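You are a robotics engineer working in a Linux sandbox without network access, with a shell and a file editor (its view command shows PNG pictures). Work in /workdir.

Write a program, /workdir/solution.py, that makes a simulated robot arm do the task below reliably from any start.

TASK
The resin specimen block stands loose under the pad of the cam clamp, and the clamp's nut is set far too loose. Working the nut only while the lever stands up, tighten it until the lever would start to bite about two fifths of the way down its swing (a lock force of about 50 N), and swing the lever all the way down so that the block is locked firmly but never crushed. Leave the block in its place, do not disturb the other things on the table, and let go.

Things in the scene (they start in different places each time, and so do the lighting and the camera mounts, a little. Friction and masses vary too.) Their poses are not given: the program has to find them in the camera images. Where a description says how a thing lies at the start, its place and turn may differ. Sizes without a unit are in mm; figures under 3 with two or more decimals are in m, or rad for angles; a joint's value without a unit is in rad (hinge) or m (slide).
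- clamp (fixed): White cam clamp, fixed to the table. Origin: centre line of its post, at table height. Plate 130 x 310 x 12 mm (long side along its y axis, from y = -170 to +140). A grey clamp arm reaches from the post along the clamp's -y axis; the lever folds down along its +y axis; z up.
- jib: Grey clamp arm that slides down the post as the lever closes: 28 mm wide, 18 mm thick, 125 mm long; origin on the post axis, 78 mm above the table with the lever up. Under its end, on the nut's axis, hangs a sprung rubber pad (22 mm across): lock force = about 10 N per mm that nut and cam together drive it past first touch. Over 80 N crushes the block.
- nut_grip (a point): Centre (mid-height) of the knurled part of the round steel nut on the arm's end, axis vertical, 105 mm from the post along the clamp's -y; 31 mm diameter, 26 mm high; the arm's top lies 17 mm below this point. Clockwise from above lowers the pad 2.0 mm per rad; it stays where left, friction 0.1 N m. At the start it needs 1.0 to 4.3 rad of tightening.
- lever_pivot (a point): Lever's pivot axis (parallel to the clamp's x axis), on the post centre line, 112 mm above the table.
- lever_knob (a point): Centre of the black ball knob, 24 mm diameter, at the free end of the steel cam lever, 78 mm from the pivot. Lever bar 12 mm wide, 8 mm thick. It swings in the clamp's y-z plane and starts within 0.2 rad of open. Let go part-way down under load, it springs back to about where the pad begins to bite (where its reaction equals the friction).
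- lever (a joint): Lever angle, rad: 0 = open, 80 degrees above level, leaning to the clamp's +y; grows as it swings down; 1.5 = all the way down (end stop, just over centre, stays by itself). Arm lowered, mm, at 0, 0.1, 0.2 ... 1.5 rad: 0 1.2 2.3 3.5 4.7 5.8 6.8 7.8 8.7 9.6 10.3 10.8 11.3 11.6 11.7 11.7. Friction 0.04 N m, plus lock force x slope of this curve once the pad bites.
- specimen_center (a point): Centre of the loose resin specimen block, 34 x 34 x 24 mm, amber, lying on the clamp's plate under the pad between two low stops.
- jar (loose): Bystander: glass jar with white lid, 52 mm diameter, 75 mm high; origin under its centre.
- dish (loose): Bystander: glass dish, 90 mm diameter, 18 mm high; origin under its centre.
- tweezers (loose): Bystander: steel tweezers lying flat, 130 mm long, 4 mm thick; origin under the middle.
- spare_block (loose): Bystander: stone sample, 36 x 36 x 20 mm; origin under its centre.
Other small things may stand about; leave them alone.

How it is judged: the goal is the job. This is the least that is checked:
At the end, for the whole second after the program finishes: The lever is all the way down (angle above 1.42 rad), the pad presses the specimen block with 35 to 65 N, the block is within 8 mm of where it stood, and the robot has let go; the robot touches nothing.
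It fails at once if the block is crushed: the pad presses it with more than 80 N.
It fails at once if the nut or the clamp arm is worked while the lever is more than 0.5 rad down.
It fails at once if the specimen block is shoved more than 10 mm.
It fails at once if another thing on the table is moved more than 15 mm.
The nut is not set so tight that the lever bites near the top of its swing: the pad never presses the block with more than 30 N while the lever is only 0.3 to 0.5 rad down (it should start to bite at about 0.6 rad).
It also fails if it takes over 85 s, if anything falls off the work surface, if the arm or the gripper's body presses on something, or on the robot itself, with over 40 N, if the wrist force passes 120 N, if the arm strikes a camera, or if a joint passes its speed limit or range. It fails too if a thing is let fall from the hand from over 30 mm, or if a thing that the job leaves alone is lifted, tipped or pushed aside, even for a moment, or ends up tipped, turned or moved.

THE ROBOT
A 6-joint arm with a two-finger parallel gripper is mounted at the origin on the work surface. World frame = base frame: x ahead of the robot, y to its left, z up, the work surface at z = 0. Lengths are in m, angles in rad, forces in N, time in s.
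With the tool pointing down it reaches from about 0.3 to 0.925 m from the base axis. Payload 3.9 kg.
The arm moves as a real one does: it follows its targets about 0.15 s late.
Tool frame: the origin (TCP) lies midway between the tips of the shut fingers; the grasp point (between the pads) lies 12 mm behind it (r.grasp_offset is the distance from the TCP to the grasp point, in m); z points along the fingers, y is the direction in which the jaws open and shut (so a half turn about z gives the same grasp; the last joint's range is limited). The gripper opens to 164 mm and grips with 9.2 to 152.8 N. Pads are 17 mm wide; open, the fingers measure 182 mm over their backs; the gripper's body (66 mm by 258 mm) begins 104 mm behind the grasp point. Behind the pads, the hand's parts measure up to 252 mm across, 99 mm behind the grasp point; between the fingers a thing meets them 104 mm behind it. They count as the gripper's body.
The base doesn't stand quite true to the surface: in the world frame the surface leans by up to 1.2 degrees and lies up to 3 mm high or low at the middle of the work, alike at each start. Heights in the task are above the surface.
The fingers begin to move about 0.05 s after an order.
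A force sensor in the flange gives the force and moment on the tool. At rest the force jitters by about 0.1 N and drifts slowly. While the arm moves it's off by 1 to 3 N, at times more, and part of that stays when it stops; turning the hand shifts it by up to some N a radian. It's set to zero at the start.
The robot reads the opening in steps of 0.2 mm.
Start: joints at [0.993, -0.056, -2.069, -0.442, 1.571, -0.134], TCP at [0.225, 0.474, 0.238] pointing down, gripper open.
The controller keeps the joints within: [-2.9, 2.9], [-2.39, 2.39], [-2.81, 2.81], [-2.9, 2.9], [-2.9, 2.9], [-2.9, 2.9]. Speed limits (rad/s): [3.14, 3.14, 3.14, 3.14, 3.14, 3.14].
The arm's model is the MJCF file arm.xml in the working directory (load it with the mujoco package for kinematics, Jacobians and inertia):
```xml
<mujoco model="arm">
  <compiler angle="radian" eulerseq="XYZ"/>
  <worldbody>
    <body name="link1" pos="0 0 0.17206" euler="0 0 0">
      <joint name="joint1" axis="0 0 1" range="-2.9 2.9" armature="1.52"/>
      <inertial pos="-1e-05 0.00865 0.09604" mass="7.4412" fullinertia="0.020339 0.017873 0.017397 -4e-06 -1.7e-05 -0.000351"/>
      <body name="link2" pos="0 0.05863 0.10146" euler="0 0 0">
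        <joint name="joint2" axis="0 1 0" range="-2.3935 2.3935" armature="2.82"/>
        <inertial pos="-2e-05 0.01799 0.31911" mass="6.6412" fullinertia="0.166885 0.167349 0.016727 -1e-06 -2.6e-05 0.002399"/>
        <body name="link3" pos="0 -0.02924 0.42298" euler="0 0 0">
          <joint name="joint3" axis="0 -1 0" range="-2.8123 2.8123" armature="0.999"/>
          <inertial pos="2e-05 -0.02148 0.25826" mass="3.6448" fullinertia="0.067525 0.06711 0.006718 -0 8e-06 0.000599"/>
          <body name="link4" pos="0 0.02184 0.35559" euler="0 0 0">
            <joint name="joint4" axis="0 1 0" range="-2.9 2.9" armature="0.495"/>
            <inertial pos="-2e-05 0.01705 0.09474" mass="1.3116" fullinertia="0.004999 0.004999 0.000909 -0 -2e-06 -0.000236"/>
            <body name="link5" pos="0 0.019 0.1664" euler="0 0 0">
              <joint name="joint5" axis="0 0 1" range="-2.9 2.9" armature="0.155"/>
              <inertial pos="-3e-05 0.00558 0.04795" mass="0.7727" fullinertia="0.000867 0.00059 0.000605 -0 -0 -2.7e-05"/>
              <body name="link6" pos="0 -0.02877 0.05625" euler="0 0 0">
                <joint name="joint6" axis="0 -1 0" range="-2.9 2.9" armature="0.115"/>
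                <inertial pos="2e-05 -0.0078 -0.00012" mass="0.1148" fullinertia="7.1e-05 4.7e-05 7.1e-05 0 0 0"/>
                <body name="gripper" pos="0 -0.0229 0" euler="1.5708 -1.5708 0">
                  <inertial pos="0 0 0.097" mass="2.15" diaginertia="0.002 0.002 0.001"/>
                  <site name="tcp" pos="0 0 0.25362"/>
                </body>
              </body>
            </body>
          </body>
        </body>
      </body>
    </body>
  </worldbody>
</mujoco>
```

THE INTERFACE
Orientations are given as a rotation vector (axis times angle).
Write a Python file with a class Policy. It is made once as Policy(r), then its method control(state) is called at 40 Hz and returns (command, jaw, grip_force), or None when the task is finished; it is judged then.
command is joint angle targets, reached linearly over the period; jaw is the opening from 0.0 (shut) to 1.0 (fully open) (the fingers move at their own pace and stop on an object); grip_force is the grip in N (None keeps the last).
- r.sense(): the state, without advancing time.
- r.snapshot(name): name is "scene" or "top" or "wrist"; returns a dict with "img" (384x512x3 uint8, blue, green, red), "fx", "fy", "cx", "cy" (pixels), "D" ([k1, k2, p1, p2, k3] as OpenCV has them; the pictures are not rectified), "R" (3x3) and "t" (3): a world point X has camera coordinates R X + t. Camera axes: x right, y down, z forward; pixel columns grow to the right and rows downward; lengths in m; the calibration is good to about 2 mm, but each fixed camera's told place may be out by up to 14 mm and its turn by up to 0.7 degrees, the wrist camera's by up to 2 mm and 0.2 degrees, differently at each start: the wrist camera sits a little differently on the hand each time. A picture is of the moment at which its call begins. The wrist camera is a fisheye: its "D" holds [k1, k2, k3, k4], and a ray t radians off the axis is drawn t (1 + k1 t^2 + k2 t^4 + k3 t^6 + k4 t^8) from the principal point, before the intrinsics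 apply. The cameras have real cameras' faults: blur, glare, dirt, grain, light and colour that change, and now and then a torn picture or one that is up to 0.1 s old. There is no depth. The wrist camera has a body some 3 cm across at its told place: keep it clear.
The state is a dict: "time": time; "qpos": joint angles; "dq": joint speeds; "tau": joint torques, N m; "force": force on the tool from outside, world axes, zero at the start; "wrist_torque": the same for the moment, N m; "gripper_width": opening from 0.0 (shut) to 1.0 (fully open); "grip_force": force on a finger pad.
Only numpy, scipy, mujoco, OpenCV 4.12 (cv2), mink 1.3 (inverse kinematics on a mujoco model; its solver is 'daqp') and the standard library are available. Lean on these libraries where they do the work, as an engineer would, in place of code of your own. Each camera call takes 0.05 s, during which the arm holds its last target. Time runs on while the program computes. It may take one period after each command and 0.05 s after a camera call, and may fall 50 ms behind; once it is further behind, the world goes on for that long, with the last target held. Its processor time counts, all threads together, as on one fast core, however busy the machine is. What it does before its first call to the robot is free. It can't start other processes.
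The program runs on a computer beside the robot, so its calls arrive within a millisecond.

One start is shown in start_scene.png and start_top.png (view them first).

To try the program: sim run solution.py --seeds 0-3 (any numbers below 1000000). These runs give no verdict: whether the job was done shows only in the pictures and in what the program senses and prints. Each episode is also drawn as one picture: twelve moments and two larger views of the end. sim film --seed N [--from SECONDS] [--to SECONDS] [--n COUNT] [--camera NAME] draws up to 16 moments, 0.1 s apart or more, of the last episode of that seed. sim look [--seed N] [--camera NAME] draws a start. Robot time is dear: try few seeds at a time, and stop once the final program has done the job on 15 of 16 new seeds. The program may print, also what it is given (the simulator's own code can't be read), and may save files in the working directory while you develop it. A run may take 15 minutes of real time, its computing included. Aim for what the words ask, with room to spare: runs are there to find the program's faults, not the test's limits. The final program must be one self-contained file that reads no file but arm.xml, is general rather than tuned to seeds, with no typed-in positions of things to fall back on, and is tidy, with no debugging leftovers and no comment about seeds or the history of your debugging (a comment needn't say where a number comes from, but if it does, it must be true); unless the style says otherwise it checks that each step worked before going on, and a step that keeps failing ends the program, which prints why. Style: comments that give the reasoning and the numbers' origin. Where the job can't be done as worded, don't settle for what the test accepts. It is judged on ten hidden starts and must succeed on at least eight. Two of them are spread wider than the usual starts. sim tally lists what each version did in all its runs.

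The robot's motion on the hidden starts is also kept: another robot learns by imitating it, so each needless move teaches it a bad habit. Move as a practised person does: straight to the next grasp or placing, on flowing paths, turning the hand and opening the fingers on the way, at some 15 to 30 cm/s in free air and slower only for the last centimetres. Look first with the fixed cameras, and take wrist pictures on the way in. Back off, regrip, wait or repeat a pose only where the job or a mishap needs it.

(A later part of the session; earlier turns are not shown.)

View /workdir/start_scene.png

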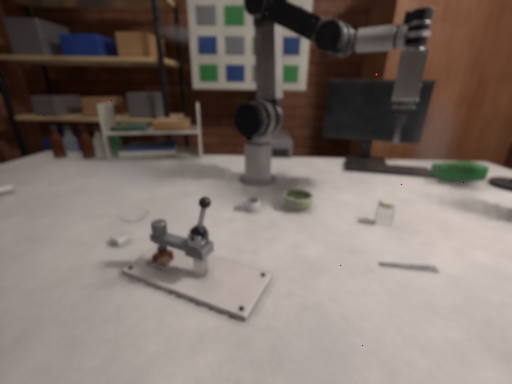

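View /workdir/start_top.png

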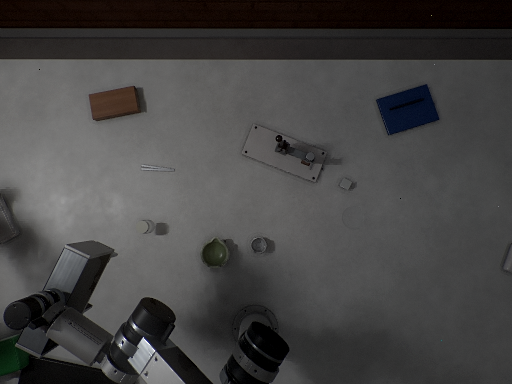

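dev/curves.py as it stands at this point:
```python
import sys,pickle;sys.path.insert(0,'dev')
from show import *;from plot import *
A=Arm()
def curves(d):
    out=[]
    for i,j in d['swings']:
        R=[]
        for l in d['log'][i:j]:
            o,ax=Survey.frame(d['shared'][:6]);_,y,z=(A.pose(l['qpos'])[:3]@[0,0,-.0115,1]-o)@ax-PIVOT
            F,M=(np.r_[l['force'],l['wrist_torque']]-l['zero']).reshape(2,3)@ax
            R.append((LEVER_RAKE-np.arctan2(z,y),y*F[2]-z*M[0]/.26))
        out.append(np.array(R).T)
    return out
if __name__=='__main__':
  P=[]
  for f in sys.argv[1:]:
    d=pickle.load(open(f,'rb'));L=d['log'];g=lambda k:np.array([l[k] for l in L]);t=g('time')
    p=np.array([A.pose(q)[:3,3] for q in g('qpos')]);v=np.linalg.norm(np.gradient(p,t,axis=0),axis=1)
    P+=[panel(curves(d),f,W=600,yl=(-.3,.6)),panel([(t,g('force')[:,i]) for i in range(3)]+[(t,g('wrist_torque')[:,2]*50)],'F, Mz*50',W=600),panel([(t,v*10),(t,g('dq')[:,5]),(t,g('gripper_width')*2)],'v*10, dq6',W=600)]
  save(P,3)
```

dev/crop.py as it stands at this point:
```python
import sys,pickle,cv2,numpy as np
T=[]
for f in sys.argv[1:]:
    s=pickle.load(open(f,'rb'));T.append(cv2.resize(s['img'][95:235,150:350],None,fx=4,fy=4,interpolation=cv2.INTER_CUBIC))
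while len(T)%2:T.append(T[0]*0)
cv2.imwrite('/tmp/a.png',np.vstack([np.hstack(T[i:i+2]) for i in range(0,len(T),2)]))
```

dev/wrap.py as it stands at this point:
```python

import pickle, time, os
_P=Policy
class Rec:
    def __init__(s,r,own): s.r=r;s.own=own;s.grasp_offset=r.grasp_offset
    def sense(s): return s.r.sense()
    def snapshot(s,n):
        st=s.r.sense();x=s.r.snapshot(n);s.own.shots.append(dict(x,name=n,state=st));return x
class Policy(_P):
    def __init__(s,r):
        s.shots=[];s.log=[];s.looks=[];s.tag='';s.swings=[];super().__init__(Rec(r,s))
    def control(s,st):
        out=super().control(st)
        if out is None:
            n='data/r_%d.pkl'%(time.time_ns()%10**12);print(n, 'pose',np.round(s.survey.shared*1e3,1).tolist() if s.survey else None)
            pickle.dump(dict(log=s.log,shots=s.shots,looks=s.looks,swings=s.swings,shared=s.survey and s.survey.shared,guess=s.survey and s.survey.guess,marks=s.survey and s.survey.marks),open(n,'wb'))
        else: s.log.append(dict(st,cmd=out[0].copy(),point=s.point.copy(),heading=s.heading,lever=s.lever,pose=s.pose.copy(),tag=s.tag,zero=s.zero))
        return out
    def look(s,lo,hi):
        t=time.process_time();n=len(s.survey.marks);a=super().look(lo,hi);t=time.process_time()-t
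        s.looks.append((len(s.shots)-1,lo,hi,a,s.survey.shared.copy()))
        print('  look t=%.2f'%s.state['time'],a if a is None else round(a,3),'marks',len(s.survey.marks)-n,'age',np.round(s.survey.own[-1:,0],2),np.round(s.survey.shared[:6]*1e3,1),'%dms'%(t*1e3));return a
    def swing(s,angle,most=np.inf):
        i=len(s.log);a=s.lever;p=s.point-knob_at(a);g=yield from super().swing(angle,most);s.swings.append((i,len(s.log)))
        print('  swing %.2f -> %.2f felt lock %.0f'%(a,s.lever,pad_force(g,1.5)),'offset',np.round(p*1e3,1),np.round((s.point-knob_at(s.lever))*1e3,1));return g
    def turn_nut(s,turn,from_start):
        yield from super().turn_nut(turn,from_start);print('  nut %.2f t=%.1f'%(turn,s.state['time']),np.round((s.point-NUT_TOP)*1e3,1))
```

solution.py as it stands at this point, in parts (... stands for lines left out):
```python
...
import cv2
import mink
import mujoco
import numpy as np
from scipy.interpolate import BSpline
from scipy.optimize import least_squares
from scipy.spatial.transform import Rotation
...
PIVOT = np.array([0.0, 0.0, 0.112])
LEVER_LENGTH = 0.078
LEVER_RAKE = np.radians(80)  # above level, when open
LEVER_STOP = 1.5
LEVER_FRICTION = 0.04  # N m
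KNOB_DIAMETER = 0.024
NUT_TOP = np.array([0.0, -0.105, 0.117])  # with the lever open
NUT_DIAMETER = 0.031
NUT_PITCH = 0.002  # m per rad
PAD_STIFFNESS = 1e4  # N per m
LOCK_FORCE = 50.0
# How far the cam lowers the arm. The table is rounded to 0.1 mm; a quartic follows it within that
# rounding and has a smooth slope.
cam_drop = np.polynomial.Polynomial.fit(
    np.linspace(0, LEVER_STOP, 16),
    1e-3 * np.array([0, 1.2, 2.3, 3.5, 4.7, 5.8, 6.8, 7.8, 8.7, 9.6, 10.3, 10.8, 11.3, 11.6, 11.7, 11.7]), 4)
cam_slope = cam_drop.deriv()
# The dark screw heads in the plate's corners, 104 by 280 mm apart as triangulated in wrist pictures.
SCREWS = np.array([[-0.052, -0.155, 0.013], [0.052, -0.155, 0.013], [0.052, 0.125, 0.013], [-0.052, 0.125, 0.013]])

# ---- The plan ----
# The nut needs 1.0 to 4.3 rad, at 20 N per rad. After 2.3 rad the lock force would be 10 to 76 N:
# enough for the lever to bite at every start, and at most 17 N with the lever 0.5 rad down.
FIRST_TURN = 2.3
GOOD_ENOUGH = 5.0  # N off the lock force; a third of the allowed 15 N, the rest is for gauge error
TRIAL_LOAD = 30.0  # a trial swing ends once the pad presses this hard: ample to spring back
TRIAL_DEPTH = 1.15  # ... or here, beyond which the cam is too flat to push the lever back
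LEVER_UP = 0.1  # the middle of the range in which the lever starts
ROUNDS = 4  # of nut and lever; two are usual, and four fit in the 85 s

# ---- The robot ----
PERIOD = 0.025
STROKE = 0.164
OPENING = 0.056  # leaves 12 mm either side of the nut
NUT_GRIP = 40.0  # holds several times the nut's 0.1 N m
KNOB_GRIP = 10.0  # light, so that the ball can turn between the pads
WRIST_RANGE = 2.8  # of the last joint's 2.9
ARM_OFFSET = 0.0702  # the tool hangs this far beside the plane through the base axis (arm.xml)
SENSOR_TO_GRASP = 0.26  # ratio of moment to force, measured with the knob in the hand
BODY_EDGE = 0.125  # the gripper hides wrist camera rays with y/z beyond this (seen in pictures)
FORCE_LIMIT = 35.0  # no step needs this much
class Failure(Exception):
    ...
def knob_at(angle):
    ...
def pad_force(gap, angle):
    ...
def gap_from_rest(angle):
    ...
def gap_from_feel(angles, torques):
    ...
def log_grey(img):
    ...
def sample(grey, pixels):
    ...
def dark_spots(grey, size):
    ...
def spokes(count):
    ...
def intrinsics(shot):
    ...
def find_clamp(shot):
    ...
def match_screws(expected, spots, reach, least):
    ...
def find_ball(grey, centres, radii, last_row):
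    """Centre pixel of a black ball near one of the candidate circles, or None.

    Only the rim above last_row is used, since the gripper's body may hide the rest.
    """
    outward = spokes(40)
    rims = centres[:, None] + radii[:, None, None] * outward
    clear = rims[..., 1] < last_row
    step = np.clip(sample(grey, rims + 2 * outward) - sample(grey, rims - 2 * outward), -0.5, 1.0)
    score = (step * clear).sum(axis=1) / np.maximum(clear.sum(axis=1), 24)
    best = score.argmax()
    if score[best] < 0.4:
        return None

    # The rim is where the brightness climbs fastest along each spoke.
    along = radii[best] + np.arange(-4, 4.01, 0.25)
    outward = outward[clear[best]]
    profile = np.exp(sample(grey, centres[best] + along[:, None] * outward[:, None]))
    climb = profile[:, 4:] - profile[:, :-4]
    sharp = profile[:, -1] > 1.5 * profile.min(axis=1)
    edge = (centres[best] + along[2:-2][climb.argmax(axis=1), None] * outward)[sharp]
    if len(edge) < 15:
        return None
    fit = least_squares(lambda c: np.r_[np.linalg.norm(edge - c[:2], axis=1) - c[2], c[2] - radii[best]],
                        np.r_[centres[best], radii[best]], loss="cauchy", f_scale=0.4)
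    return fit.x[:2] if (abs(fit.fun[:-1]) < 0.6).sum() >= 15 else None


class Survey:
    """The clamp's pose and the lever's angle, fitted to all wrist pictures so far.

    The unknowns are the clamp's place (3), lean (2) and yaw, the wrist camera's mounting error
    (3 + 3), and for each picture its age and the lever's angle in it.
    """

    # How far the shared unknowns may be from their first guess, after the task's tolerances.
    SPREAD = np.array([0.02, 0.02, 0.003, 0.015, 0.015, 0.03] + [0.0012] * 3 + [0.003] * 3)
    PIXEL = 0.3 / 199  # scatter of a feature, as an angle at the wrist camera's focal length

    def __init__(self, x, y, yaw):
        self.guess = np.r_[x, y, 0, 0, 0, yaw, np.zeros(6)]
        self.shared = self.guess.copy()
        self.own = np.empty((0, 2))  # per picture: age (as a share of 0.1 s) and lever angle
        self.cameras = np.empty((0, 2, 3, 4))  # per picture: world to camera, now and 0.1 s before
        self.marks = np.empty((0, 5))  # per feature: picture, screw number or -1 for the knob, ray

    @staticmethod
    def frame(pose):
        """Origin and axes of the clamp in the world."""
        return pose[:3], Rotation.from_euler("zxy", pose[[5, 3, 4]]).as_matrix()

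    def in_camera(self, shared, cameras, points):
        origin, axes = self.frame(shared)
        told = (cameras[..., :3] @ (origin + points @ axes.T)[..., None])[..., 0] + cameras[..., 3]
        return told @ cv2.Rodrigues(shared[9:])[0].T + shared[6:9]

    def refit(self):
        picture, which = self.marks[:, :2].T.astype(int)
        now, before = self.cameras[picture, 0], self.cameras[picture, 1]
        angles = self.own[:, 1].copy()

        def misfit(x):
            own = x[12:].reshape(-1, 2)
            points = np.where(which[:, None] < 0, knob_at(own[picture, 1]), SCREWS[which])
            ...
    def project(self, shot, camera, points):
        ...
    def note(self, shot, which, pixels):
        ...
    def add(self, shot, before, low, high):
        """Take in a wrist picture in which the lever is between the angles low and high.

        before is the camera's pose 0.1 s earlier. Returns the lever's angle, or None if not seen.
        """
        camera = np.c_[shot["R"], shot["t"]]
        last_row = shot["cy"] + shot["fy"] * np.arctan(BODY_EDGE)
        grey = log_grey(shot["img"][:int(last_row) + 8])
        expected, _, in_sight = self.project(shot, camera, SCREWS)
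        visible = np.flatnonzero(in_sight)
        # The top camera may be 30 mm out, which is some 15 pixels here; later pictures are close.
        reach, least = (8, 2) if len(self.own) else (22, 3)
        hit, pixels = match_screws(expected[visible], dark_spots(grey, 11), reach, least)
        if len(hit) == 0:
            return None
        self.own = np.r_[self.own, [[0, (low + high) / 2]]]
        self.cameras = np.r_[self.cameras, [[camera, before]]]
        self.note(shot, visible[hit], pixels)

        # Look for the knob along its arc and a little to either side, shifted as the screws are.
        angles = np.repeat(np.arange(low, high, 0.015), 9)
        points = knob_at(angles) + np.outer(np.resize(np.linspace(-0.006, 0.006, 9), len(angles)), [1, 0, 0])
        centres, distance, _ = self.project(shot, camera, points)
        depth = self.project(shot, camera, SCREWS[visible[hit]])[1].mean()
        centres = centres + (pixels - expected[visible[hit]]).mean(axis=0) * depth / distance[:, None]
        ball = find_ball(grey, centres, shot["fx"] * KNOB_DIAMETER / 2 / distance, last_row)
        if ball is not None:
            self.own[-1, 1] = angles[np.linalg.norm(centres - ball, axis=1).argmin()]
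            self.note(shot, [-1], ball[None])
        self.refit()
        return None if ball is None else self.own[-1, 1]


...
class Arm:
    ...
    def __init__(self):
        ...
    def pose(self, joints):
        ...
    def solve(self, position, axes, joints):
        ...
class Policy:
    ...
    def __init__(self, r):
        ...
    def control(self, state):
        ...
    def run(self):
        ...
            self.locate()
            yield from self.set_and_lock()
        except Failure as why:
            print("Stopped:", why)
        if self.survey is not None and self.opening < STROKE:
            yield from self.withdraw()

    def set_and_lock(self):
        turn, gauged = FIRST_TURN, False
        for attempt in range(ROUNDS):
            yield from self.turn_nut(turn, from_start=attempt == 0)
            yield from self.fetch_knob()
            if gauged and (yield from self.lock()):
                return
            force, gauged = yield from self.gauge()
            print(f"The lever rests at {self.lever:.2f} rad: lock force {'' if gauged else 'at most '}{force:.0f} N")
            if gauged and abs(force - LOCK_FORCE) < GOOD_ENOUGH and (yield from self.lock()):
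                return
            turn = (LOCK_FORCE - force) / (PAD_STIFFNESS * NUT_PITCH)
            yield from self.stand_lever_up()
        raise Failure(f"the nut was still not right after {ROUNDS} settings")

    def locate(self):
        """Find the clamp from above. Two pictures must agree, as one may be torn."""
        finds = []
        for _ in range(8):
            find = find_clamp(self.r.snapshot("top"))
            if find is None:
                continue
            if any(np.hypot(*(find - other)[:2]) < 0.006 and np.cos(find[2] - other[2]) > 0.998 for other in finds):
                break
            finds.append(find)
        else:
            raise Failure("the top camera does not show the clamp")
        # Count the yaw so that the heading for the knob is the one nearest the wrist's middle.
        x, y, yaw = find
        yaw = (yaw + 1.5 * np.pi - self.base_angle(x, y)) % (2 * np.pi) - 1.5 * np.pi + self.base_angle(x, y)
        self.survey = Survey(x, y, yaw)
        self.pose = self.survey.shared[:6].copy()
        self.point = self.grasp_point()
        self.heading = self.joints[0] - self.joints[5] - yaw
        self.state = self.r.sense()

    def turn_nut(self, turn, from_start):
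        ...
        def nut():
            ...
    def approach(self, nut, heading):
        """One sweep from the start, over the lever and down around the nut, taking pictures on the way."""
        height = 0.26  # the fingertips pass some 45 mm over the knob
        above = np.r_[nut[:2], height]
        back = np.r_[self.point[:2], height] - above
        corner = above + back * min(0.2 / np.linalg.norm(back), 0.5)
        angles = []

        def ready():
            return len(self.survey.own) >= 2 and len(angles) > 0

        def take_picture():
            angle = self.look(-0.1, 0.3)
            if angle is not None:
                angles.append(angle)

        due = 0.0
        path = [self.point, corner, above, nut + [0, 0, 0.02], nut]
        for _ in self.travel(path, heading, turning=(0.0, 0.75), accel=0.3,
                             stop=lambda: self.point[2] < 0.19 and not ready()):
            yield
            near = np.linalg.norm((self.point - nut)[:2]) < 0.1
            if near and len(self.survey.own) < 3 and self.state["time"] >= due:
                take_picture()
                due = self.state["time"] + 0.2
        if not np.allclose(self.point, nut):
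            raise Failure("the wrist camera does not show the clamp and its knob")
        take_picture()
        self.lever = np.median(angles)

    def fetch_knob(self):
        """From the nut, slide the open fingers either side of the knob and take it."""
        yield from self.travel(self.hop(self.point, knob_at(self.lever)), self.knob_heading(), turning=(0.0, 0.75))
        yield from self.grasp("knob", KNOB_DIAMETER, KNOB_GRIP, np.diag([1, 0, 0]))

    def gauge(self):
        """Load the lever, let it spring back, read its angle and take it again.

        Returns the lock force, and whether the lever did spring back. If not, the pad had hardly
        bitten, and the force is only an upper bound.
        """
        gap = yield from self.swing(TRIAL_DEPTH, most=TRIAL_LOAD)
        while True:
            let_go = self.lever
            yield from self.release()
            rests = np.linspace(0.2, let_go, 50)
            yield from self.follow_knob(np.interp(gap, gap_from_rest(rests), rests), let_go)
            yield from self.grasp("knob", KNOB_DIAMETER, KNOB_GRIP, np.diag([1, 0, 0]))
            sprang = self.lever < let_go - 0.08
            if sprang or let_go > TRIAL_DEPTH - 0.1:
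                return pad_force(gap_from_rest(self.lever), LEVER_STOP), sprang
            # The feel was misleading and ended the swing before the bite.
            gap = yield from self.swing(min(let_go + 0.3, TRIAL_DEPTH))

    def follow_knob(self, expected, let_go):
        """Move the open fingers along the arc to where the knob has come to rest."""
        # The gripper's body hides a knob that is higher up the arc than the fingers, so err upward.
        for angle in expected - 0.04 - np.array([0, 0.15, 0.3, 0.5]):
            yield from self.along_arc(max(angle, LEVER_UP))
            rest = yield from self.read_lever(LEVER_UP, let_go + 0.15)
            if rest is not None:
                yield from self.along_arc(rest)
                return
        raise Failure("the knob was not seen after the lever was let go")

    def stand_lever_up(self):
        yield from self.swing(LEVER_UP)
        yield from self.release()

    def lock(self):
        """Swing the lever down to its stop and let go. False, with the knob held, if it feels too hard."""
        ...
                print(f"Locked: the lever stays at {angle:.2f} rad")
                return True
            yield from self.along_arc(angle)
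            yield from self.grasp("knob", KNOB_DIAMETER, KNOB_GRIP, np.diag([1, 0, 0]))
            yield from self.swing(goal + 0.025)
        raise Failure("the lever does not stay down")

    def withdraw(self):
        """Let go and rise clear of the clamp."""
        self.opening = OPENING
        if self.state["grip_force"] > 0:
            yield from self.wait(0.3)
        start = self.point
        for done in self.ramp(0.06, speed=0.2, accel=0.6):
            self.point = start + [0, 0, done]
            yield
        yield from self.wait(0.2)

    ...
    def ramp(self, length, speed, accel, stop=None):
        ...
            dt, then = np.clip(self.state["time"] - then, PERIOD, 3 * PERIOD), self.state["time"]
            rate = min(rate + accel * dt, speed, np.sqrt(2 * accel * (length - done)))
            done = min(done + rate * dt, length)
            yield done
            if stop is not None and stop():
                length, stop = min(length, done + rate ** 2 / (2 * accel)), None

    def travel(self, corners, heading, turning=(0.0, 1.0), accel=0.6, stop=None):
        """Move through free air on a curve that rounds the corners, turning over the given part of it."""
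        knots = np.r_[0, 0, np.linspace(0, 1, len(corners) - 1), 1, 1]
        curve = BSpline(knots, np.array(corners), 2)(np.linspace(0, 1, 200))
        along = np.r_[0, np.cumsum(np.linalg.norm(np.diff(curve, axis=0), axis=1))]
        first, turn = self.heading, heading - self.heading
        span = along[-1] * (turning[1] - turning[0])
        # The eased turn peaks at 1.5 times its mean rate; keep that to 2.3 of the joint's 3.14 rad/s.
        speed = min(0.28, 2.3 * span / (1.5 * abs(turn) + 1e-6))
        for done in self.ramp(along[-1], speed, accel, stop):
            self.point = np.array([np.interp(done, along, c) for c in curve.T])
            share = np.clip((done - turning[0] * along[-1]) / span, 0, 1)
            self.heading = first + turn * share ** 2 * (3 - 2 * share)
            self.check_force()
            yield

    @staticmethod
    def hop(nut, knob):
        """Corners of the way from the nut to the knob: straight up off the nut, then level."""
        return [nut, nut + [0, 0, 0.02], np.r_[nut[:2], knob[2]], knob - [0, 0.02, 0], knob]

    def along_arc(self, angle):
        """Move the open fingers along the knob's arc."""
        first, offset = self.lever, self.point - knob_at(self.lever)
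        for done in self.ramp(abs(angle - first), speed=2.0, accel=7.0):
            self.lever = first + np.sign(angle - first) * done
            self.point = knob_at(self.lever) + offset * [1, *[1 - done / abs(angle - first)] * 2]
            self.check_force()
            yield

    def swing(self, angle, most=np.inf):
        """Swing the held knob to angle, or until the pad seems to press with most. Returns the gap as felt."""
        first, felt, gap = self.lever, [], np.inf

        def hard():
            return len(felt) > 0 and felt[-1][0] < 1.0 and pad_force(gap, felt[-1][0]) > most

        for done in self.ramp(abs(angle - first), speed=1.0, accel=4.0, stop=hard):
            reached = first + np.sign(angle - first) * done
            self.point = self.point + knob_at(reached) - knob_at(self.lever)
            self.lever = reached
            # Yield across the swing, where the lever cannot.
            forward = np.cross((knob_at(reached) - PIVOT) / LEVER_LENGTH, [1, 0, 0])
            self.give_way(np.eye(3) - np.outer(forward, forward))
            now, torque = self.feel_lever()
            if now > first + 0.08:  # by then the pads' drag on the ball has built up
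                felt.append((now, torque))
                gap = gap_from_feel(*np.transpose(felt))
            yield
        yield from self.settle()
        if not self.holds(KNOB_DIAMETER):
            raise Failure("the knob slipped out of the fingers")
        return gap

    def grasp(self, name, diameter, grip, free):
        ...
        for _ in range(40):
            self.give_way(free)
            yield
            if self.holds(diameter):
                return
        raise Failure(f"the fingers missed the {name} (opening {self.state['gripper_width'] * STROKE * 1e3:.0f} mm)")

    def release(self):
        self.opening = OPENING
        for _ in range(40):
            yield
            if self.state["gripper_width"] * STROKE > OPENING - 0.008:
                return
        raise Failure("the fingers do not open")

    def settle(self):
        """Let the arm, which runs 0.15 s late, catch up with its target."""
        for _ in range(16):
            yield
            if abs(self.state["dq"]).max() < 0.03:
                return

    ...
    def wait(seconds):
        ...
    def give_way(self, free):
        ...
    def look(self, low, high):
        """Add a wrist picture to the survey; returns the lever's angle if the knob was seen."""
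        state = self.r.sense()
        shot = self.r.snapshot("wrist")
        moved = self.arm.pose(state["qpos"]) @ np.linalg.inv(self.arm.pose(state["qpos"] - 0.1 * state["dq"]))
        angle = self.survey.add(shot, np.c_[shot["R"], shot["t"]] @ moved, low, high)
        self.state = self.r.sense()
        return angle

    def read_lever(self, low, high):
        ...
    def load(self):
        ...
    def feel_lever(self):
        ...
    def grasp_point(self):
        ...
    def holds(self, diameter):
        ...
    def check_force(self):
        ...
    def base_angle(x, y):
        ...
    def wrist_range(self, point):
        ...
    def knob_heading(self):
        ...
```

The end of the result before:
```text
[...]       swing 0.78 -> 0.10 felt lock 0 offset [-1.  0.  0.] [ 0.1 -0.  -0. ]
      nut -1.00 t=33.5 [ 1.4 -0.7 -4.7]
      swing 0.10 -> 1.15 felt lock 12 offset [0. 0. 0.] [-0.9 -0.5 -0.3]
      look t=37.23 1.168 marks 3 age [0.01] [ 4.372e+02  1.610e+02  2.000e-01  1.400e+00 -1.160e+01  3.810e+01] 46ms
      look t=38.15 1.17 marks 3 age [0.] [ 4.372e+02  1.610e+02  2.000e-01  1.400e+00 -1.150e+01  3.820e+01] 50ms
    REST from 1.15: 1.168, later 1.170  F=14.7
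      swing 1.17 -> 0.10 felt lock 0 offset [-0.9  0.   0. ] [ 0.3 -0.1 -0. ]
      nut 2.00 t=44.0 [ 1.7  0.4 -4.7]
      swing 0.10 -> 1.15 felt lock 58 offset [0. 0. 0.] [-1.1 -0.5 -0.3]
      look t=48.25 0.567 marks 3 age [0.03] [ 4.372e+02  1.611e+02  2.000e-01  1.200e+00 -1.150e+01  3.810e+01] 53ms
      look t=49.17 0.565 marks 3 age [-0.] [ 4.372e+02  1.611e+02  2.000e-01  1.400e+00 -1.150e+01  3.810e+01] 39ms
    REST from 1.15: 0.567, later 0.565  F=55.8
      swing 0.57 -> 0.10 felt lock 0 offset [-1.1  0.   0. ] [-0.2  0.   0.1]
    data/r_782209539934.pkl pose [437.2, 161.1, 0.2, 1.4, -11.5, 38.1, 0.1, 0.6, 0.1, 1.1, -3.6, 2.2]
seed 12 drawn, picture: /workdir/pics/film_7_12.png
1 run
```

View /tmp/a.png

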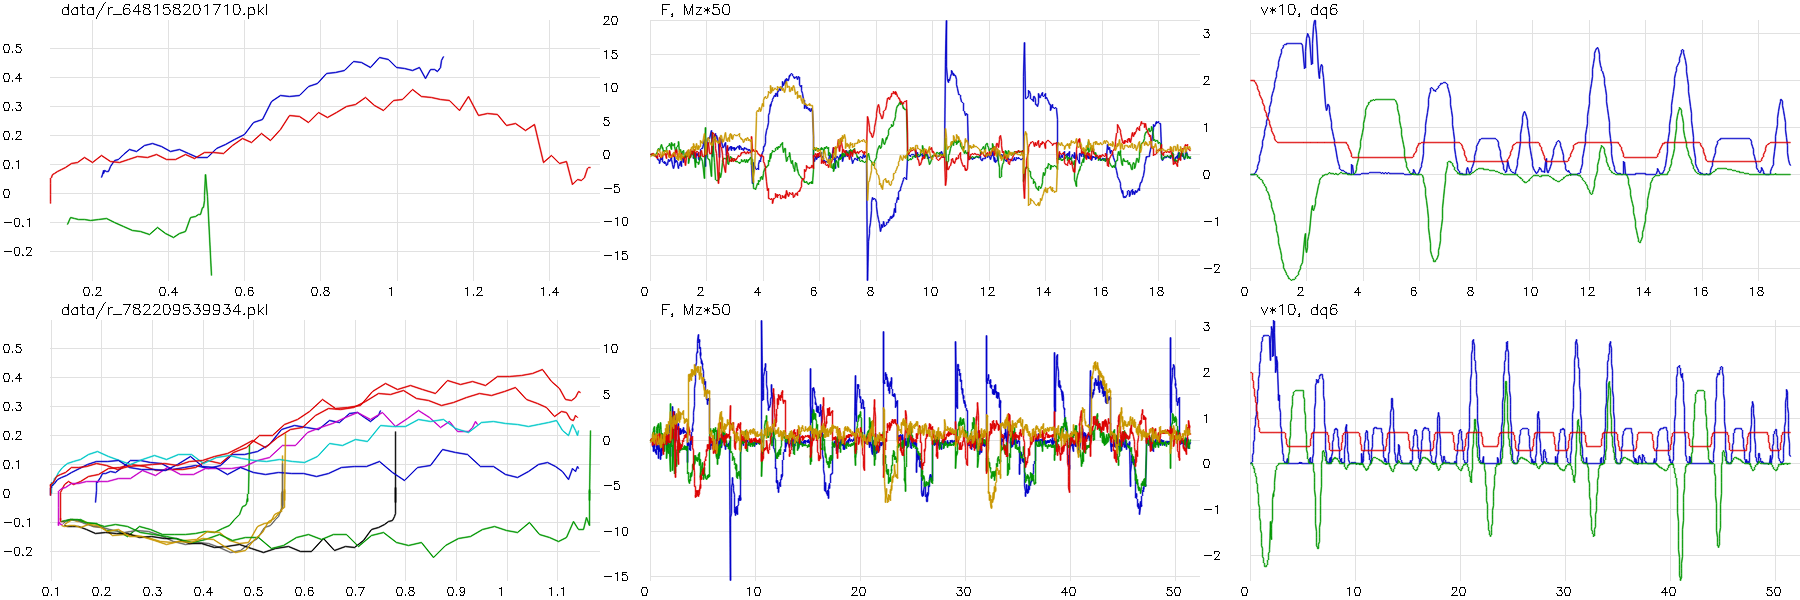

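```bash
cd /workdir; python dev/show.py data/r_648158201710.pkl data/r_782209539934.pkl; sim film --seed 12 --from 10.5 --to 13.5 --n 12 --camera scene
```

```text
data/r_648158201710.pkl [437.17 161.06   0.12  -1.88 -11.08  38.14   0.21   0.48   0.11   0.89  -3.64   2.31]
1.85 None 
2.10 0.191 [-0.01  0.17] 0:[-0.15 -0.2 ] 2:[-0.04 -0.15] 3:[-0.36  0.02] -1:[-0.08 -0.14]
2.35 0.156 [-0.    0.17] 0:[ 0.02 -0.09] 1:[0.09 0.3 ] 2:[ 0.17 -0.07] 3:[-0.2   0.09] -1:[-0.03 -0.05]
2.60 0.157 [-0.01  0.17] 0:[ 0.02 -0.04] 3:[0.01 0.11] -1:[0.02 0.04]
3.02 0.149 [-0.1   0.17] 0:[ 0.22 -0.13] 3:[0.03 0.11] -1:[0.08 0.13]
10.05 0.483 [0.02 0.49] 2:[-0.01 -0.04] 3:[-0.17  0.07] -1:[-0.03 -0.  ]
11.47 None [-0.01  0.3 ] 2:[0.15 0.07] 3:[-0.02  0.05]
11.55 None [0.01 0.3 ] 2:[ 0.15 -0.02] 3:[-0.01 -0.03]
18.30 1.524 [0.   1.52] 2:[ 0.01 -0.02] 3:[-0.07 -0.02] -1:[0.02 0.01]
data/r_782209539934.pkl [437.18 161.05   0.2    1.37 -11.51  38.15   0.13   0.6    0.13   1.09  -3.57   2.2 ]
1.85 None 
2.10 0.191 [-0.01  0.18] 0:[-0.16 -0.2 ] 2:[-0.06 -0.21] 3:[-0.36  0.01] -1:[-0.06 -0.1 ]
2.35 0.166 [0.   0.18] 0:[ 0.01 -0.08] 1:[0.13 0.22] 2:[ 0.16 -0.03] 3:[-0.2   0.06] -1:[-0.05 -0.09]
2.60 0.163 [-0.02  0.18] 0:[ 0.11 -0.05] 3:[-0.07  0.09] -1:[0.07 0.12]
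3.02 0.16 [-0.09  0.18] 0:[ 0.13 -0.12] 3:[0.09 0.19] -1:[0.05 0.08]
9.40 0.484 [-0.03  0.5 ] 2:[ 0.1  -0.06] 3:[ 0.01 -0.01] -1:[-0.11 -0.  ]
10.25 0.489 [0.01 0.5 ] 2:[0.06 0.01] 3:[0.03 0.07] -1:[-0.07 -0.  ]
13.88 0.549 [0.01 0.56] 2:[ 0.08 -0.03] 3:[0.03 0.02] -1:[0.04 0.  ]
14.88 0.554 [-0.    0.56] 2:[ 0.07 -0.03] 3:[-0.04 -0.06] -1:[0.03 0.  ]
18.23 0.554 [0.06 0.56] 2:[0.01 0.07] 3:[-0.04  0.06] -1:[0.02 0.  ]
19.12 0.557 [0.   0.56] 2:[ 0.07 -0.  ] 3:[-0.05  0.04] -1:[-0. -0.]
27.75 0.782 [-0.01  0.78] 2:[ 0.04 -0.03] 3:[0.01 0.02] -1:[0.02 0.  ]
28.73 0.782 [-0.01  0.78] 2:[-0.01  0.08] 3:[-0.08  0.11] -1:[0.01 0.  ]
37.17 1.168 [0.01 1.17] 2:[ 0.04 -0.01] 3:[-0.09 -0.04] -1:[0.06 0.01]
38.10 1.17 [0.   1.17] 2:[ 0.   -0.07] 3:[-0.06 -0.05] -1:[-0.01 -0.  ]
48.20 0.567 [0.03 0.57] 2:[-0.1   0.11] 3:[-0.01 -0.04] -1:[-0.01 -0.  ]
49.12 0.565 [-0.    0.57] 2:[ 0.03 -0.09] 3:[-0.03  0.02] -1:[-0.01 -0.  ]
picture: /workdir/pics/part_0_12.png
```

```bash
cd /workdir; cat > dev/e4_.py <<'E'
_Q=Policy
class Policy(_Q):
    def test(s,depth,dwell=0):
        gap=yield from s.swing(depth);lg=s.lever
        yield from s.wait(dwell)
        yield from s.release();rests=np.linspace(.2,lg,50)
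        yield from s.follow_knob(np.interp(gap,gap_from_rest(rests),rests),lg)
        print('REST from %.2f: %.3f  F=%.1f'%(lg,s.lever,pad_force(gap_from_rest(s.lever),1.5)))
        yield from s.grasp('knob',.024,10,np.diag([1,0,0]));yield from s.swing(.1)
    def peek(s):
        yield from s.release();p=NUT_TOP+[0,0,.06];yield from s.travel([s.point,(s.point+p)/2,p],np.pi/2);yield from s.settle();s.r.snapshot('wrist');s.shots[-1]['name']='nut'
    def set_and_lock(s):
        yield from s.turn_nut(2.3,True);yield from s.fetch_knob()
        for k,(d,w) in enumerate(((.75,0),(.75,0),(1.0,0),(1.15,0),(1.3,1.5))):
            yield from s.test(d,w)
            if k in(0,2,3,4):
                yield from s.peek()
                if k==4:return
                p=knob_at(s.lever);yield from s.travel([s.point,(s.point+p)/2,p],np.pi/2);yield from s.grasp('knob',.024,10,np.diag([1,0,0]))
E
cat solution.py dev/wrap.py dev/e4_.py > dev/e4.py; sim run dev/e4.py --seeds 12 | tee /tmp/o | grep -v look; python - <<'E'
import pickle,re,cv2,numpy as np
d=pickle.load(open(re.search(r'data/r_\d+.pkl',open('/tmp/o').read())[0],'rb'))
cv2.imwrite('/tmp/a.png',np.hstack([cv2.convertScaleAbs(cv2.resize(s['img'][185:230,215:260],None,fx=10,fy=10,interpolation=cv2.INTER_CUBIC),alpha=1.8) for s in d['shots'] if s['name']=='nut']))
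E
```

View /tmp/a.png

```text
seed 12: ran (38.93 s)
  peaks (forces smoothed over 0.04 s; joint_speed as a share of its limit): {'wrist_N': 12.97, 'joint_speed': 0.71}
  printed:
      nut 2.30 t=5.8 [ 1.8 -0.7 -4.7]
      swing 0.16 -> 0.75 felt lock 62 offset [0. 0. 0.] [-1.1 -0.1 -0. ]
    REST from 0.75: 0.484  F=64.6
      swing 0.48 -> 0.10 felt lock 0 offset [-1.1  0.   0. ] [-0.5  0.1  0.2]
      swing 0.10 -> 0.75 felt lock 64 offset [0. 0. 0.] [-0.4 -0.1 -0.1]
    REST from 0.75: 0.488  F=64.1
      swing 0.49 -> 0.10 felt lock 0 offset [-0.4  0.   0. ] [-0.2  0.1  0.2]
      swing 0.10 -> 1.00 felt lock 66 offset [-0.2  0.1  0.2] [-0.4  0.2  0.4]
    REST from 1.00: 0.485  F=64.5
      swing 0.48 -> 0.10 felt lock 0 offset [-0.4  0.   0. ] [-0.2  0.1  0.2]
      swing 0.10 -> 1.15 felt lock 60 offset [0. 0. 0.] [-0.9 -0.2 -0.1]
    REST from 1.15: 0.555  F=57.0
      swing 0.56 -> 0.10 felt lock 0 offset [-0.9  0.   0. ] [-0.   0.   0.1]
      swing 0.10 -> 1.30 felt lock 58 offset [0. 0. 0.] [-1.1 -0.3 -0.2]
    REST from 1.30: 0.616  F=50.9
      swing 0.62 -> 0.10 felt lock 0 offset [-1.1  0.   0. ] [-0.   0.   0.1]
    data/r_879182187465.pkl pose [437.1, 161.1, 0.1, -1.0, -11.6, 37.8, 0.1, 0.6, 0.2, 1.0, -3.4, 2.1]
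seed 12 drawn, picture: /workdir/pics/film_8_12.png
1 run
```

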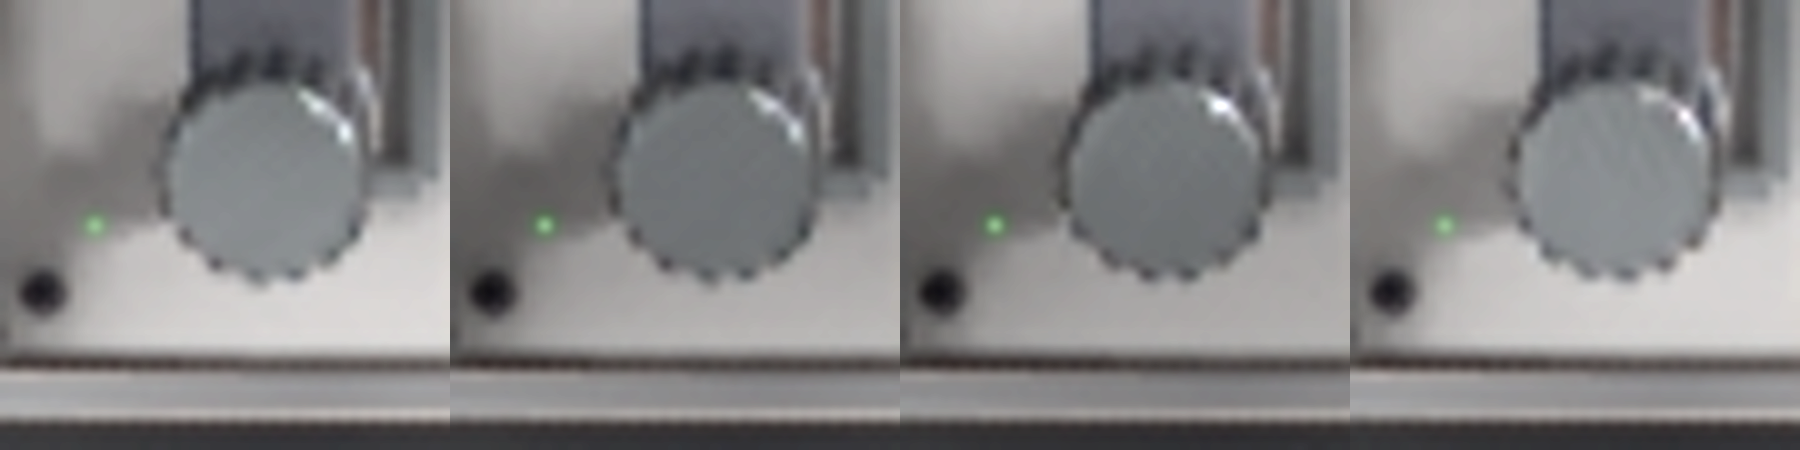

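```bash
cd /workdir; python - <<'E'
s=open('solution.py').read()
def rep(a,b):
    global s
    assert s.count(a)==1,a
    s=s.replace(a,b)
def block(a,b,new):
    global s
    i=s.index(a);j=s.index(b,i);s=s[:i]+new+s[j:]
rep("LOCK_FORCE = 50.0\n","")
block("# The nut needs 1.0","LEVER_UP =",'''# The pad's force works back on the nut through its pitch and unscrews it above 0.1 N m / 2 mm = 50 N.
# So aim just under that, which puts the bite at 0.61 rad, and keep the trial swings lighter still.
LOCK_FORCE = 48.0
GOOD_ENOUGH = 4.0  # N off the lock force; the bite is then within 0.04 rad of its place
# The nut needs 1.0 to 4.3 rad, at 20 N per rad. After 2.3 rad the lock force would be 10 to 76 N:
# enough for the lever to bite at every start, and at most 17 N with the lever 0.5 rad down.
FIRST_TURN = 2.3
TRIAL_LOAD = 15.0  # a trial swing brakes when it feels this on the pad, and stops some 20 N later
TRIAL_DEPTH = 1.15  # ... or ends here, beyond which the cam is too flat to push the lever back
PAST_STOP = LEVER_STOP + 0.05  # 4 mm beyond, to be sure of meeting it; the light grip can slide
''')
block("    def set_and_lock","    def locate",'''    def set_and_lock(self):
        def loaded(angle, gap):
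            return pad_force(gap, angle) > TRIAL_LOAD

        def wrong(angle, gap):
            # The feel is good to some 5 N once most of the bite has been felt.
            return 0.9 < angle < 1.0 and abs(pad_force(gap, LEVER_STOP) - LOCK_FORCE) > 17

        turn, gauged = FIRST_TURN, False
        for attempt in range(ROUNDS):
            yield from self.turn_nut(turn, from_start=attempt == 0)
            yield from self.fetch_knob()
            # After a gauged correction, lock in one swing unless the feel says otherwise.
            gap = yield from (self.swing(PAST_STOP, wrong) if gauged else self.swing(TRIAL_DEPTH, loaded))
            if self.lever > LEVER_STOP:
                break
            force, gauged = yield from self.gauge(gap)
            print(f"The lever rests at {self.lever:.2f} rad: lock force {'' if gauged else 'roughly '}{force:.0f} N")
            if gauged and abs(force - LOCK_FORCE) < GOOD_ENOUGH:
                yield from self.swing(PAST_STOP)
                break
            turn = (LOCK_FORCE - force) / (PAD_STIFFNESS * NUT_PITCH)
            yield from self.swing(LEVER_UP)
            yield from self.release()
        else:
            raise Failure(f"the nut was still not right after {ROUNDS} settings")
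        yield from self.leave_locked()

''')
block("        due = 0.0\n","    def fetch_knob",'''        due = 0.0
        path = [self.point, corner, above, nut + [0, 0, 0.02], nut]
        for _ in self.travel(path, heading, turning=(0.0, 0.75), accel=0.3,
                             stop=lambda: self.point[2] < 0.2 and not ready()):
            yield
            # The gripper's body hides the far screws until the hand is nearly over the nut.
            near = np.linalg.norm((self.point - nut)[:2]) < 0.06
            if near and not ready() and self.state["time"] >= due:
                take_picture()
                due = self.state["time"] + 0.15
        if not np.allclose(self.point, nut):
            # The pictures on the way were no good, so the hand has stopped short: look from there.
            for _ in range(4):
                if not ready():
                    yield from self.wait(0.2)
                    take_picture()
            if not ready():
                raise Failure("the wrist camera does not show the clamp and its knob")
            yield from self.travel([self.point, (self.point + nut) / 2, nut], heading)
        yield from self.settle()
        take_picture()
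        self.lever = np.median(angles)

''')
rep('''self.knob_heading(), turning=(0.0, 0.75))
        yield from self.grasp("knob", KNOB_DIAMETER, KNOB_GRIP, np.diag([1, 0, 0]))
''','''self.knob_heading(), turning=(0.0, 0.75))
        yield from self.grasp_knob()
''')
block("    def gauge(self)","    def follow_knob",'''    def gauge(self, gap):
        """Let the loaded lever spring back, read its angle and take it again. gap is as felt.

        Returns the lock force, and whether the lever did spring back. If not, the pad had hardly
        bitten, and the force is only a rough guess.
        """
        while True:
            let_go = self.lever
            yield from self.release()
            rests = np.linspace(0.2, let_go, 50)
            yield from self.follow_knob(np.interp(gap, gap_from_rest(rests), rests), let_go)
            yield from self.grasp_knob()
            sprang = self.lever < let_go - 0.06
            if sprang or let_go > TRIAL_DEPTH - 0.1:
                return pad_force(gap_from_rest(min(self.lever, TRIAL_DEPTH)), LEVER_STOP), sprang
            # The feel was misleading and ended the swing before the bite.
            gap = yield from self.swing(min(let_go + 0.3, TRIAL_DEPTH))

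''')
block("    def stand_lever_up","    def withdraw",'''    def leave_locked(self):
        """Check that the lever is hard against its stop, let go, and see that it stays."""
        # The cam is flat here, so more torque than the frictions' 0.1 N m can only be the stop.
        for _ in range(3):
            if self.feel_lever()[1] > 0.25:
                break
            yield from self.swing(self.lever + 0.04)
        else:
            raise Failure("the lever's end stop was not felt")
        yield from self.release()
        # Seen from above, the angle is rough here, but a lever that springs back goes much further.
        angle = yield from self.read_lever(0.9, 1.7)
        if angle is None or angle < 1.3:
            raise Failure("the lever was not seen to stay down")
        print("The lever is locked")

''')
block("    def ramp(","    def travel(",'''    @staticmethod
    def ramp(length, speed, accel, stop=None):
        """Distances along a move that speeds up and slows down evenly; it brakes hard once stop() is true."""
        done, rate = 0.0, 0.0
        while done < length:
            rate = min(rate + accel * PERIOD, speed, np.sqrt(2 * accel * (length - done)))
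            done = min(done + rate * PERIOD, length)
            yield done
            if stop is not None and stop():
                accel *= 3
                length, stop = min(length, done + rate ** 2 / (2 * accel)), None

''')
rep("offset * [1, *[1 - done / abs(angle - first)] * 2]","offset * (1 - done / abs(angle - first))")
block("    def swing(","            reached =",'''    def swing(self, angle, until=None):
        """Swing the held knob to angle, or until(its angle, gap) holds. Returns the gap as felt."""
        first, felt, gap = self.lever, [], np.inf

        def stop():
            return until is not None and len(felt) > 0 and until(felt[-1][0], gap)

        for done in self.ramp(abs(angle - first), speed=1.5 if angle < first else 0.9, accel=4.0, stop=stop):
''')
rep('''    def release(self):''','''    def grasp_knob(self):
        yield from self.grasp("knob", KNOB_DIAMETER, KNOB_GRIP, np.diag([1, 0, 0]))

    def release(self):''')
rep('''        self.heading = self.joints[0] - self.joints[5] - yaw
        self.state = self.r.sense()
''','''        self.heading = self.joints[0] - self.joints[5] - yaw
''')
rep('''        angle = self.survey.add(shot, np.c_[shot["R"], shot["t"]] @ moved, low, high)
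        self.state = self.r.sense()
        return angle
''','''        return self.survey.add(shot, np.c_[shot["R"], shot["t"]] @ moved, low, high)
''')
rep('''        for _ in range(16):
            yield
            if abs(self.state["dq"]).max() < 0.03:
                return
''','''        for _ in range(16):
            if abs(self.state["dq"]).max() < 0.04 and abs(self.state["qpos"] - self.joints).max() < 0.005:
                return
            yield
''')
rep("score[best] < 0.4","score[best] < 0.25");rep("> 1.5 * profile","> 1.3 * profile")
rep('''        if len(hit) == 0:
            return None
''','''        if len(hit) == 0 and len(self.own) < 2:
            return None
''')
rep('''        self.note(shot, visible[hit], pixels)
''','')
rep('''        depth = self.project(shot, camera, SCREWS[visible[hit]])[1].mean()
        centres = centres + (pixels - expected[visible[hit]]).mean(axis=0) * depth / distance[:, None]
''','''        if len(hit) > 0:
            self.note(shot, visible[hit], pixels)
            centres += (pixels - expected[visible[hit]]).mean(axis=0) * depth.mean() / distance[:, None]
''')
rep("expected, _, in_sight","expected, depth, in_sight")
open('solution.py','w').write(s)
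s=open('dev/wrap.py').read()
s=s.replace("most=np.inf","most=None").replace("np.round((s.point-knob_at(s.lever))*1e3,1));","np.round((s.point-knob_at(s.lever))*1e3,1),'end %.2f %.2f'%s.feel_lever());").replace("np.round(s.survey.shared[:6]*1e3,1),","np.round(s.survey.shared[:6]*1e3,1).tolist(),")
open('dev/wrap.py','w').write(s)
E
cat solution.py dev/wrap.py > dev/t.py; sim run dev/t.py --seeds 11,39,46,61 | tee /tmp/o; python dev/curves.py $(grep -o 'data/r_.*pkl' /tmp/o)
```

View /tmp/a.png

```text
seed 11: ran (6.7 s)
  peaks (forces smoothed over 0.04 s; joint_speed as a share of its limit): {'wrist_N': 2.8, 'joint_speed': 0.51}
  printed:
      look t=2.75 None marks 0 age [] [582.0, -71.1, 0.0, 0.0, 0.0, -859.0] 13ms
      look t=2.90 None marks 0 age [] [582.0, -71.1, 0.0, 0.0, 0.0, -859.0] 14ms
      look t=3.05 None marks 3 age [-0.04] [599.0, -73.0, 1.1, 7.7, -1.6, -869.4] 42ms
      look t=3.20 None marks 3 age [0.03] [598.7, -72.1, 1.7, 6.9, -1.8, -868.9] 27ms
      look t=3.35 None marks 3 age [0.02] [599.0, -72.2, 1.8, 6.1, -2.5, -868.9] 22ms
      look t=3.50 None marks 3 age [0.01] [599.2, -72.2, 1.8, 5.7, -2.7, -868.9] 24ms
      look t=3.83 None marks 3 age [0.16] [599.9, -72.0, 1.5, 6.5, -0.8, -868.3] 28ms
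      look t=4.08 None marks 3 age [0.04] [600.4, -71.6, 1.4, 7.7, 2.0, -868.0] 30ms
      look t=4.33 None marks 3 age [0.09] [600.7, -71.3, 1.5, 8.1, 5.1, -867.7] 29ms
      look t=4.58 None marks 2 age [-0.03] [600.6, -71.3, 1.6, 8.0, 5.8, -867.8] 31ms
    Stopped: the wrist camera does not show the clamp and its knob
    data/r_978699505210.pkl pose [600.6, -71.3, 1.6, 8.0, 5.8, -867.8, 0.1, 0.0, -0.2, 1.0, -2.8, 0.8]
seed 39: ran (20.52 s)
  peaks (forces smoothed over 0.04 s; joint_speed as a share of its limit): {'wrist_N': 21.9, 'joint_speed': 0.61}
  printed:
      look t=2.52 0.142 marks 4 age [-0.06] [512.6, 32.7, 0.7, 0.0, -12.1, -222.5] 48ms
      look t=2.67 0.149 marks 4 age [-0.02] [512.2, 33.5, 0.9, -0.3, -13.4, -223.3] 37ms
      look t=3.85 0.146 marks 3 age [0.07] [513.6, 34.5, 0.8, -1.0, -15.2, -222.2] 36ms
      nut 2.30 t=6.5 [ 0.8 -0.3 -4.7]
      swing 0.15 -> 0.72 felt lock 70 offset [-0.  0.  0.] [-1.1  0.   0.2] end 0.71 0.30
      look t=9.97 0.471 marks 3 age [0.02] [512.9, 34.0, 0.8, 0.8, -14.7, -222.2] 47ms
    The lever rests at 0.47 rad: lock force 66 N
      swing 0.47 -> 0.10 felt lock 0 offset [-0.  0.  0.] [-0.3  0.1  0.2] end 0.11 -0.08
      nut -0.90 t=14.6 [ 0.4 -0.2 -4.7]
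      swing 0.10 -> 1.55 felt lock 47 offset [0. 0. 0.] [-1.7 -0.1  0.1] end 1.52 1.53
      look t=18.40 1.536 marks 3 age [-0.01] [512.9, 34.1, 0.8, -1.2, -14.3, -222.1] 34ms
    The lever is locked
    data/r_994139546767.pkl pose [512.9, 34.1, 0.8, -1.2, -14.3, -222.1, 0.4, 0.1, -0.0, 0.4, -1.9, 1.3]
seed 46: ran (22.1 s)
  peaks (forces smoothed over 0.04 s; joint_speed as a share of its limit): {'wrist_N': 22.68, 'joint_speed': 0.69}
  printed:
      look t=3.12 None marks 0 age [] [639.1, -56.4, 0.0, 0.0, 0.0, 489.1] 13ms
      look t=3.27 0.171 marks 4 age [-0.02] [634.7, -49.5, -0.6, 1.2, 7.1, 462.7] 47ms
      look t=3.42 0.194 marks 4 age [-0.15] [638.1, -50.7, -0.4, 7.6, 0.7, 476.3] 27ms
      look t=4.45 0.184 marks 4 age [-0.1] [637.2, -47.8, 1.3, 5.6, -1.2, 474.5] 44ms
      nut 2.30 t=7.0 [ 1.7 -1.  -4.7]
      swing 0.18 -> 1.14 felt lock 32 offset [0. 0. 0.] [-2.6  2.8  2.1] end 1.12 0.33
      look t=11.78 0.795 marks 3 age [0.04] [636.2, -47.8, 1.5, 5.5, -1.2, 476.0] 47ms
    The lever rests at 0.80 rad: lock force 35 N
      swing 0.80 -> 0.10 felt lock 0 offset [0. 0. 0.] [ 0.1 -0.1 -0.3] end 0.11 -0.09
      nut 0.67 t=16.2 [ 1.4 -0.3 -4.7]
      swing 0.10 -> 1.55 felt lock 51 offset [0. 0. 0.] [-0.3 -0.  -0. ] end 1.53 1.34
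      look t=19.98 1.557 marks 3 age [0.03] [636.1, -48.0, 1.5, 3.6, -2.9, 476.2] 45ms
    The lever is locked
    data/r_997077564307.pkl pose [636.1, -48.0, 1.5, 3.6, -2.9, 476.2, 0.7, 0.7, -0.1, 1.0, -3.0, 2.5]
seed 61: ran (29.27 s)
  peaks (forces smoothed over 0.04 s; joint_speed as a share of its limit): {'wrist_N': 23.8, 'joint_speed': 0.67}
  printed:
      look t=2.27 None marks 0 age [] [429.6, 90.8, 0.0, 0.0, 0.0, 637.3] 12ms
      look t=2.42 None marks 0 age [] [429.6, 90.8, 0.0, 0.0, 0.0, 637.3] 15ms
      look t=2.58 0.173 marks 4 age [0.06] [426.2, 98.1, -1.4, 6.1, -5.4, 638.1] 54ms
      look t=2.73 0.163 marks 5 age [0.03] [427.0, 97.7, -1.7, 3.9, -8.3, 639.4] 38ms
      look t=3.70 0.152 marks 4 age [-0.02] [427.7, 97.9, -1.7, -0.5, -11.7, 638.4] 35ms
      nut 2.30 t=6.3 [-0.2  0.4 -4.7]
      swing 0.16 -> 0.53 felt lock 97 offset [0. 0. 0.] [-0.3 -0.4 -0.4] end 0.51 0.23
      look t=10.32 0.657 marks 3 age [0.02] [425.6, 100.0, -1.6, -0.7, -12.2, 641.6] 34ms
      swing 0.66 -> 0.83 felt lock 0 offset [0. 0. 0.] [-0.5  0.3  0.2] end 0.83 0.06
      look t=12.45 0.824 marks 3 age [-0.07] [425.5, 100.0, -1.6, 0.0, -11.4, 642.7] 29ms
      swing 0.82 -> 1.13 felt lock 73 offset [0. 0. 0.] [-0.5  0.1  0. ] end 1.13 0.12
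      look t=14.82 1.146 marks 3 age [-0.02] [425.4, 100.1, -1.5, -0.2, -11.7, 642.7] 31ms
    The lever rests at 1.15 rad: lock force roughly 15 N
      swing 1.15 -> 0.10 felt lock 0 offset [0. 0. 0.] [-0.3  0.1  0.1] end 0.12 -0.09
      nut 1.65 t=20.9 [ 1.2 -0.9 -4.7]
      swing 0.10 -> 0.90 felt lock 52 offset [0. 0. 0.] [-0.1 -0.7 -0.7] end 0.88 0.27
      look t=24.80 0.629 marks 3 age [0.02] [425.5, 100.1, -1.5, 0.1, -11.6, 642.8] 40ms
    The lever rests at 0.63 rad: lock force 50 N
      swing 0.63 -> 1.55 felt lock 46 offset [0. 0. 0.] [-0.8  0.4  0.3] end 1.53 1.70
      look t=27.15 1.521 marks 3 age [0.02] [425.5, 99.9, -1.4, -0.2, -11.3, 643.4] 43ms
    The lever is locked
    data/r_7281166613.pkl pose [425.5, 99.9, -1.4, -0.2, -11.3, 643.4, -0.7, 1.8, 0.6, -1.1, -2.9, 5.1]
seed 11 drawn, picture: /workdir/pics/film_12_11.png
seed 39 drawn, picture: /workdir/pics/film_12_39.png
seed 46 drawn, picture: /workdir/pics/film_12_46.png
seed 61 drawn, picture: /workdir/pics/film_12_61.png
4 run
Traceback (most recent call last):
  File "/workdir/dev/curves.py", line 19, in <module>
    P+=[panel(curves(d),f,W=600,yl=(-.3,.6)),panel([(t,g('force')[:,i]) for i in range(3)]+[(t,g('wrist_torque')[:,2]*50)],'F, Mz*50',W=600),panel([(t,v*10),(t,g('dq')[:,5]),(t,g('gripper_width')*2)],'v*10, dq6',W=600)]
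        ~~~~~^^^^^^^^^^^^^^^^^^^^^^^^^^^^^^^
  File "/workdir/dev/plot.py", line 4, in panel
    im=np.full((H,W,3),255,'u1');X=np.concatenate([s[0] for s in S]);Y=np.concatenate([s[1] for s in S])
                                   ~~~~~~~~~~~~~~^^^^^^^^^^^^^^^^^^^
ValueError: need at least one array to concatenate
```

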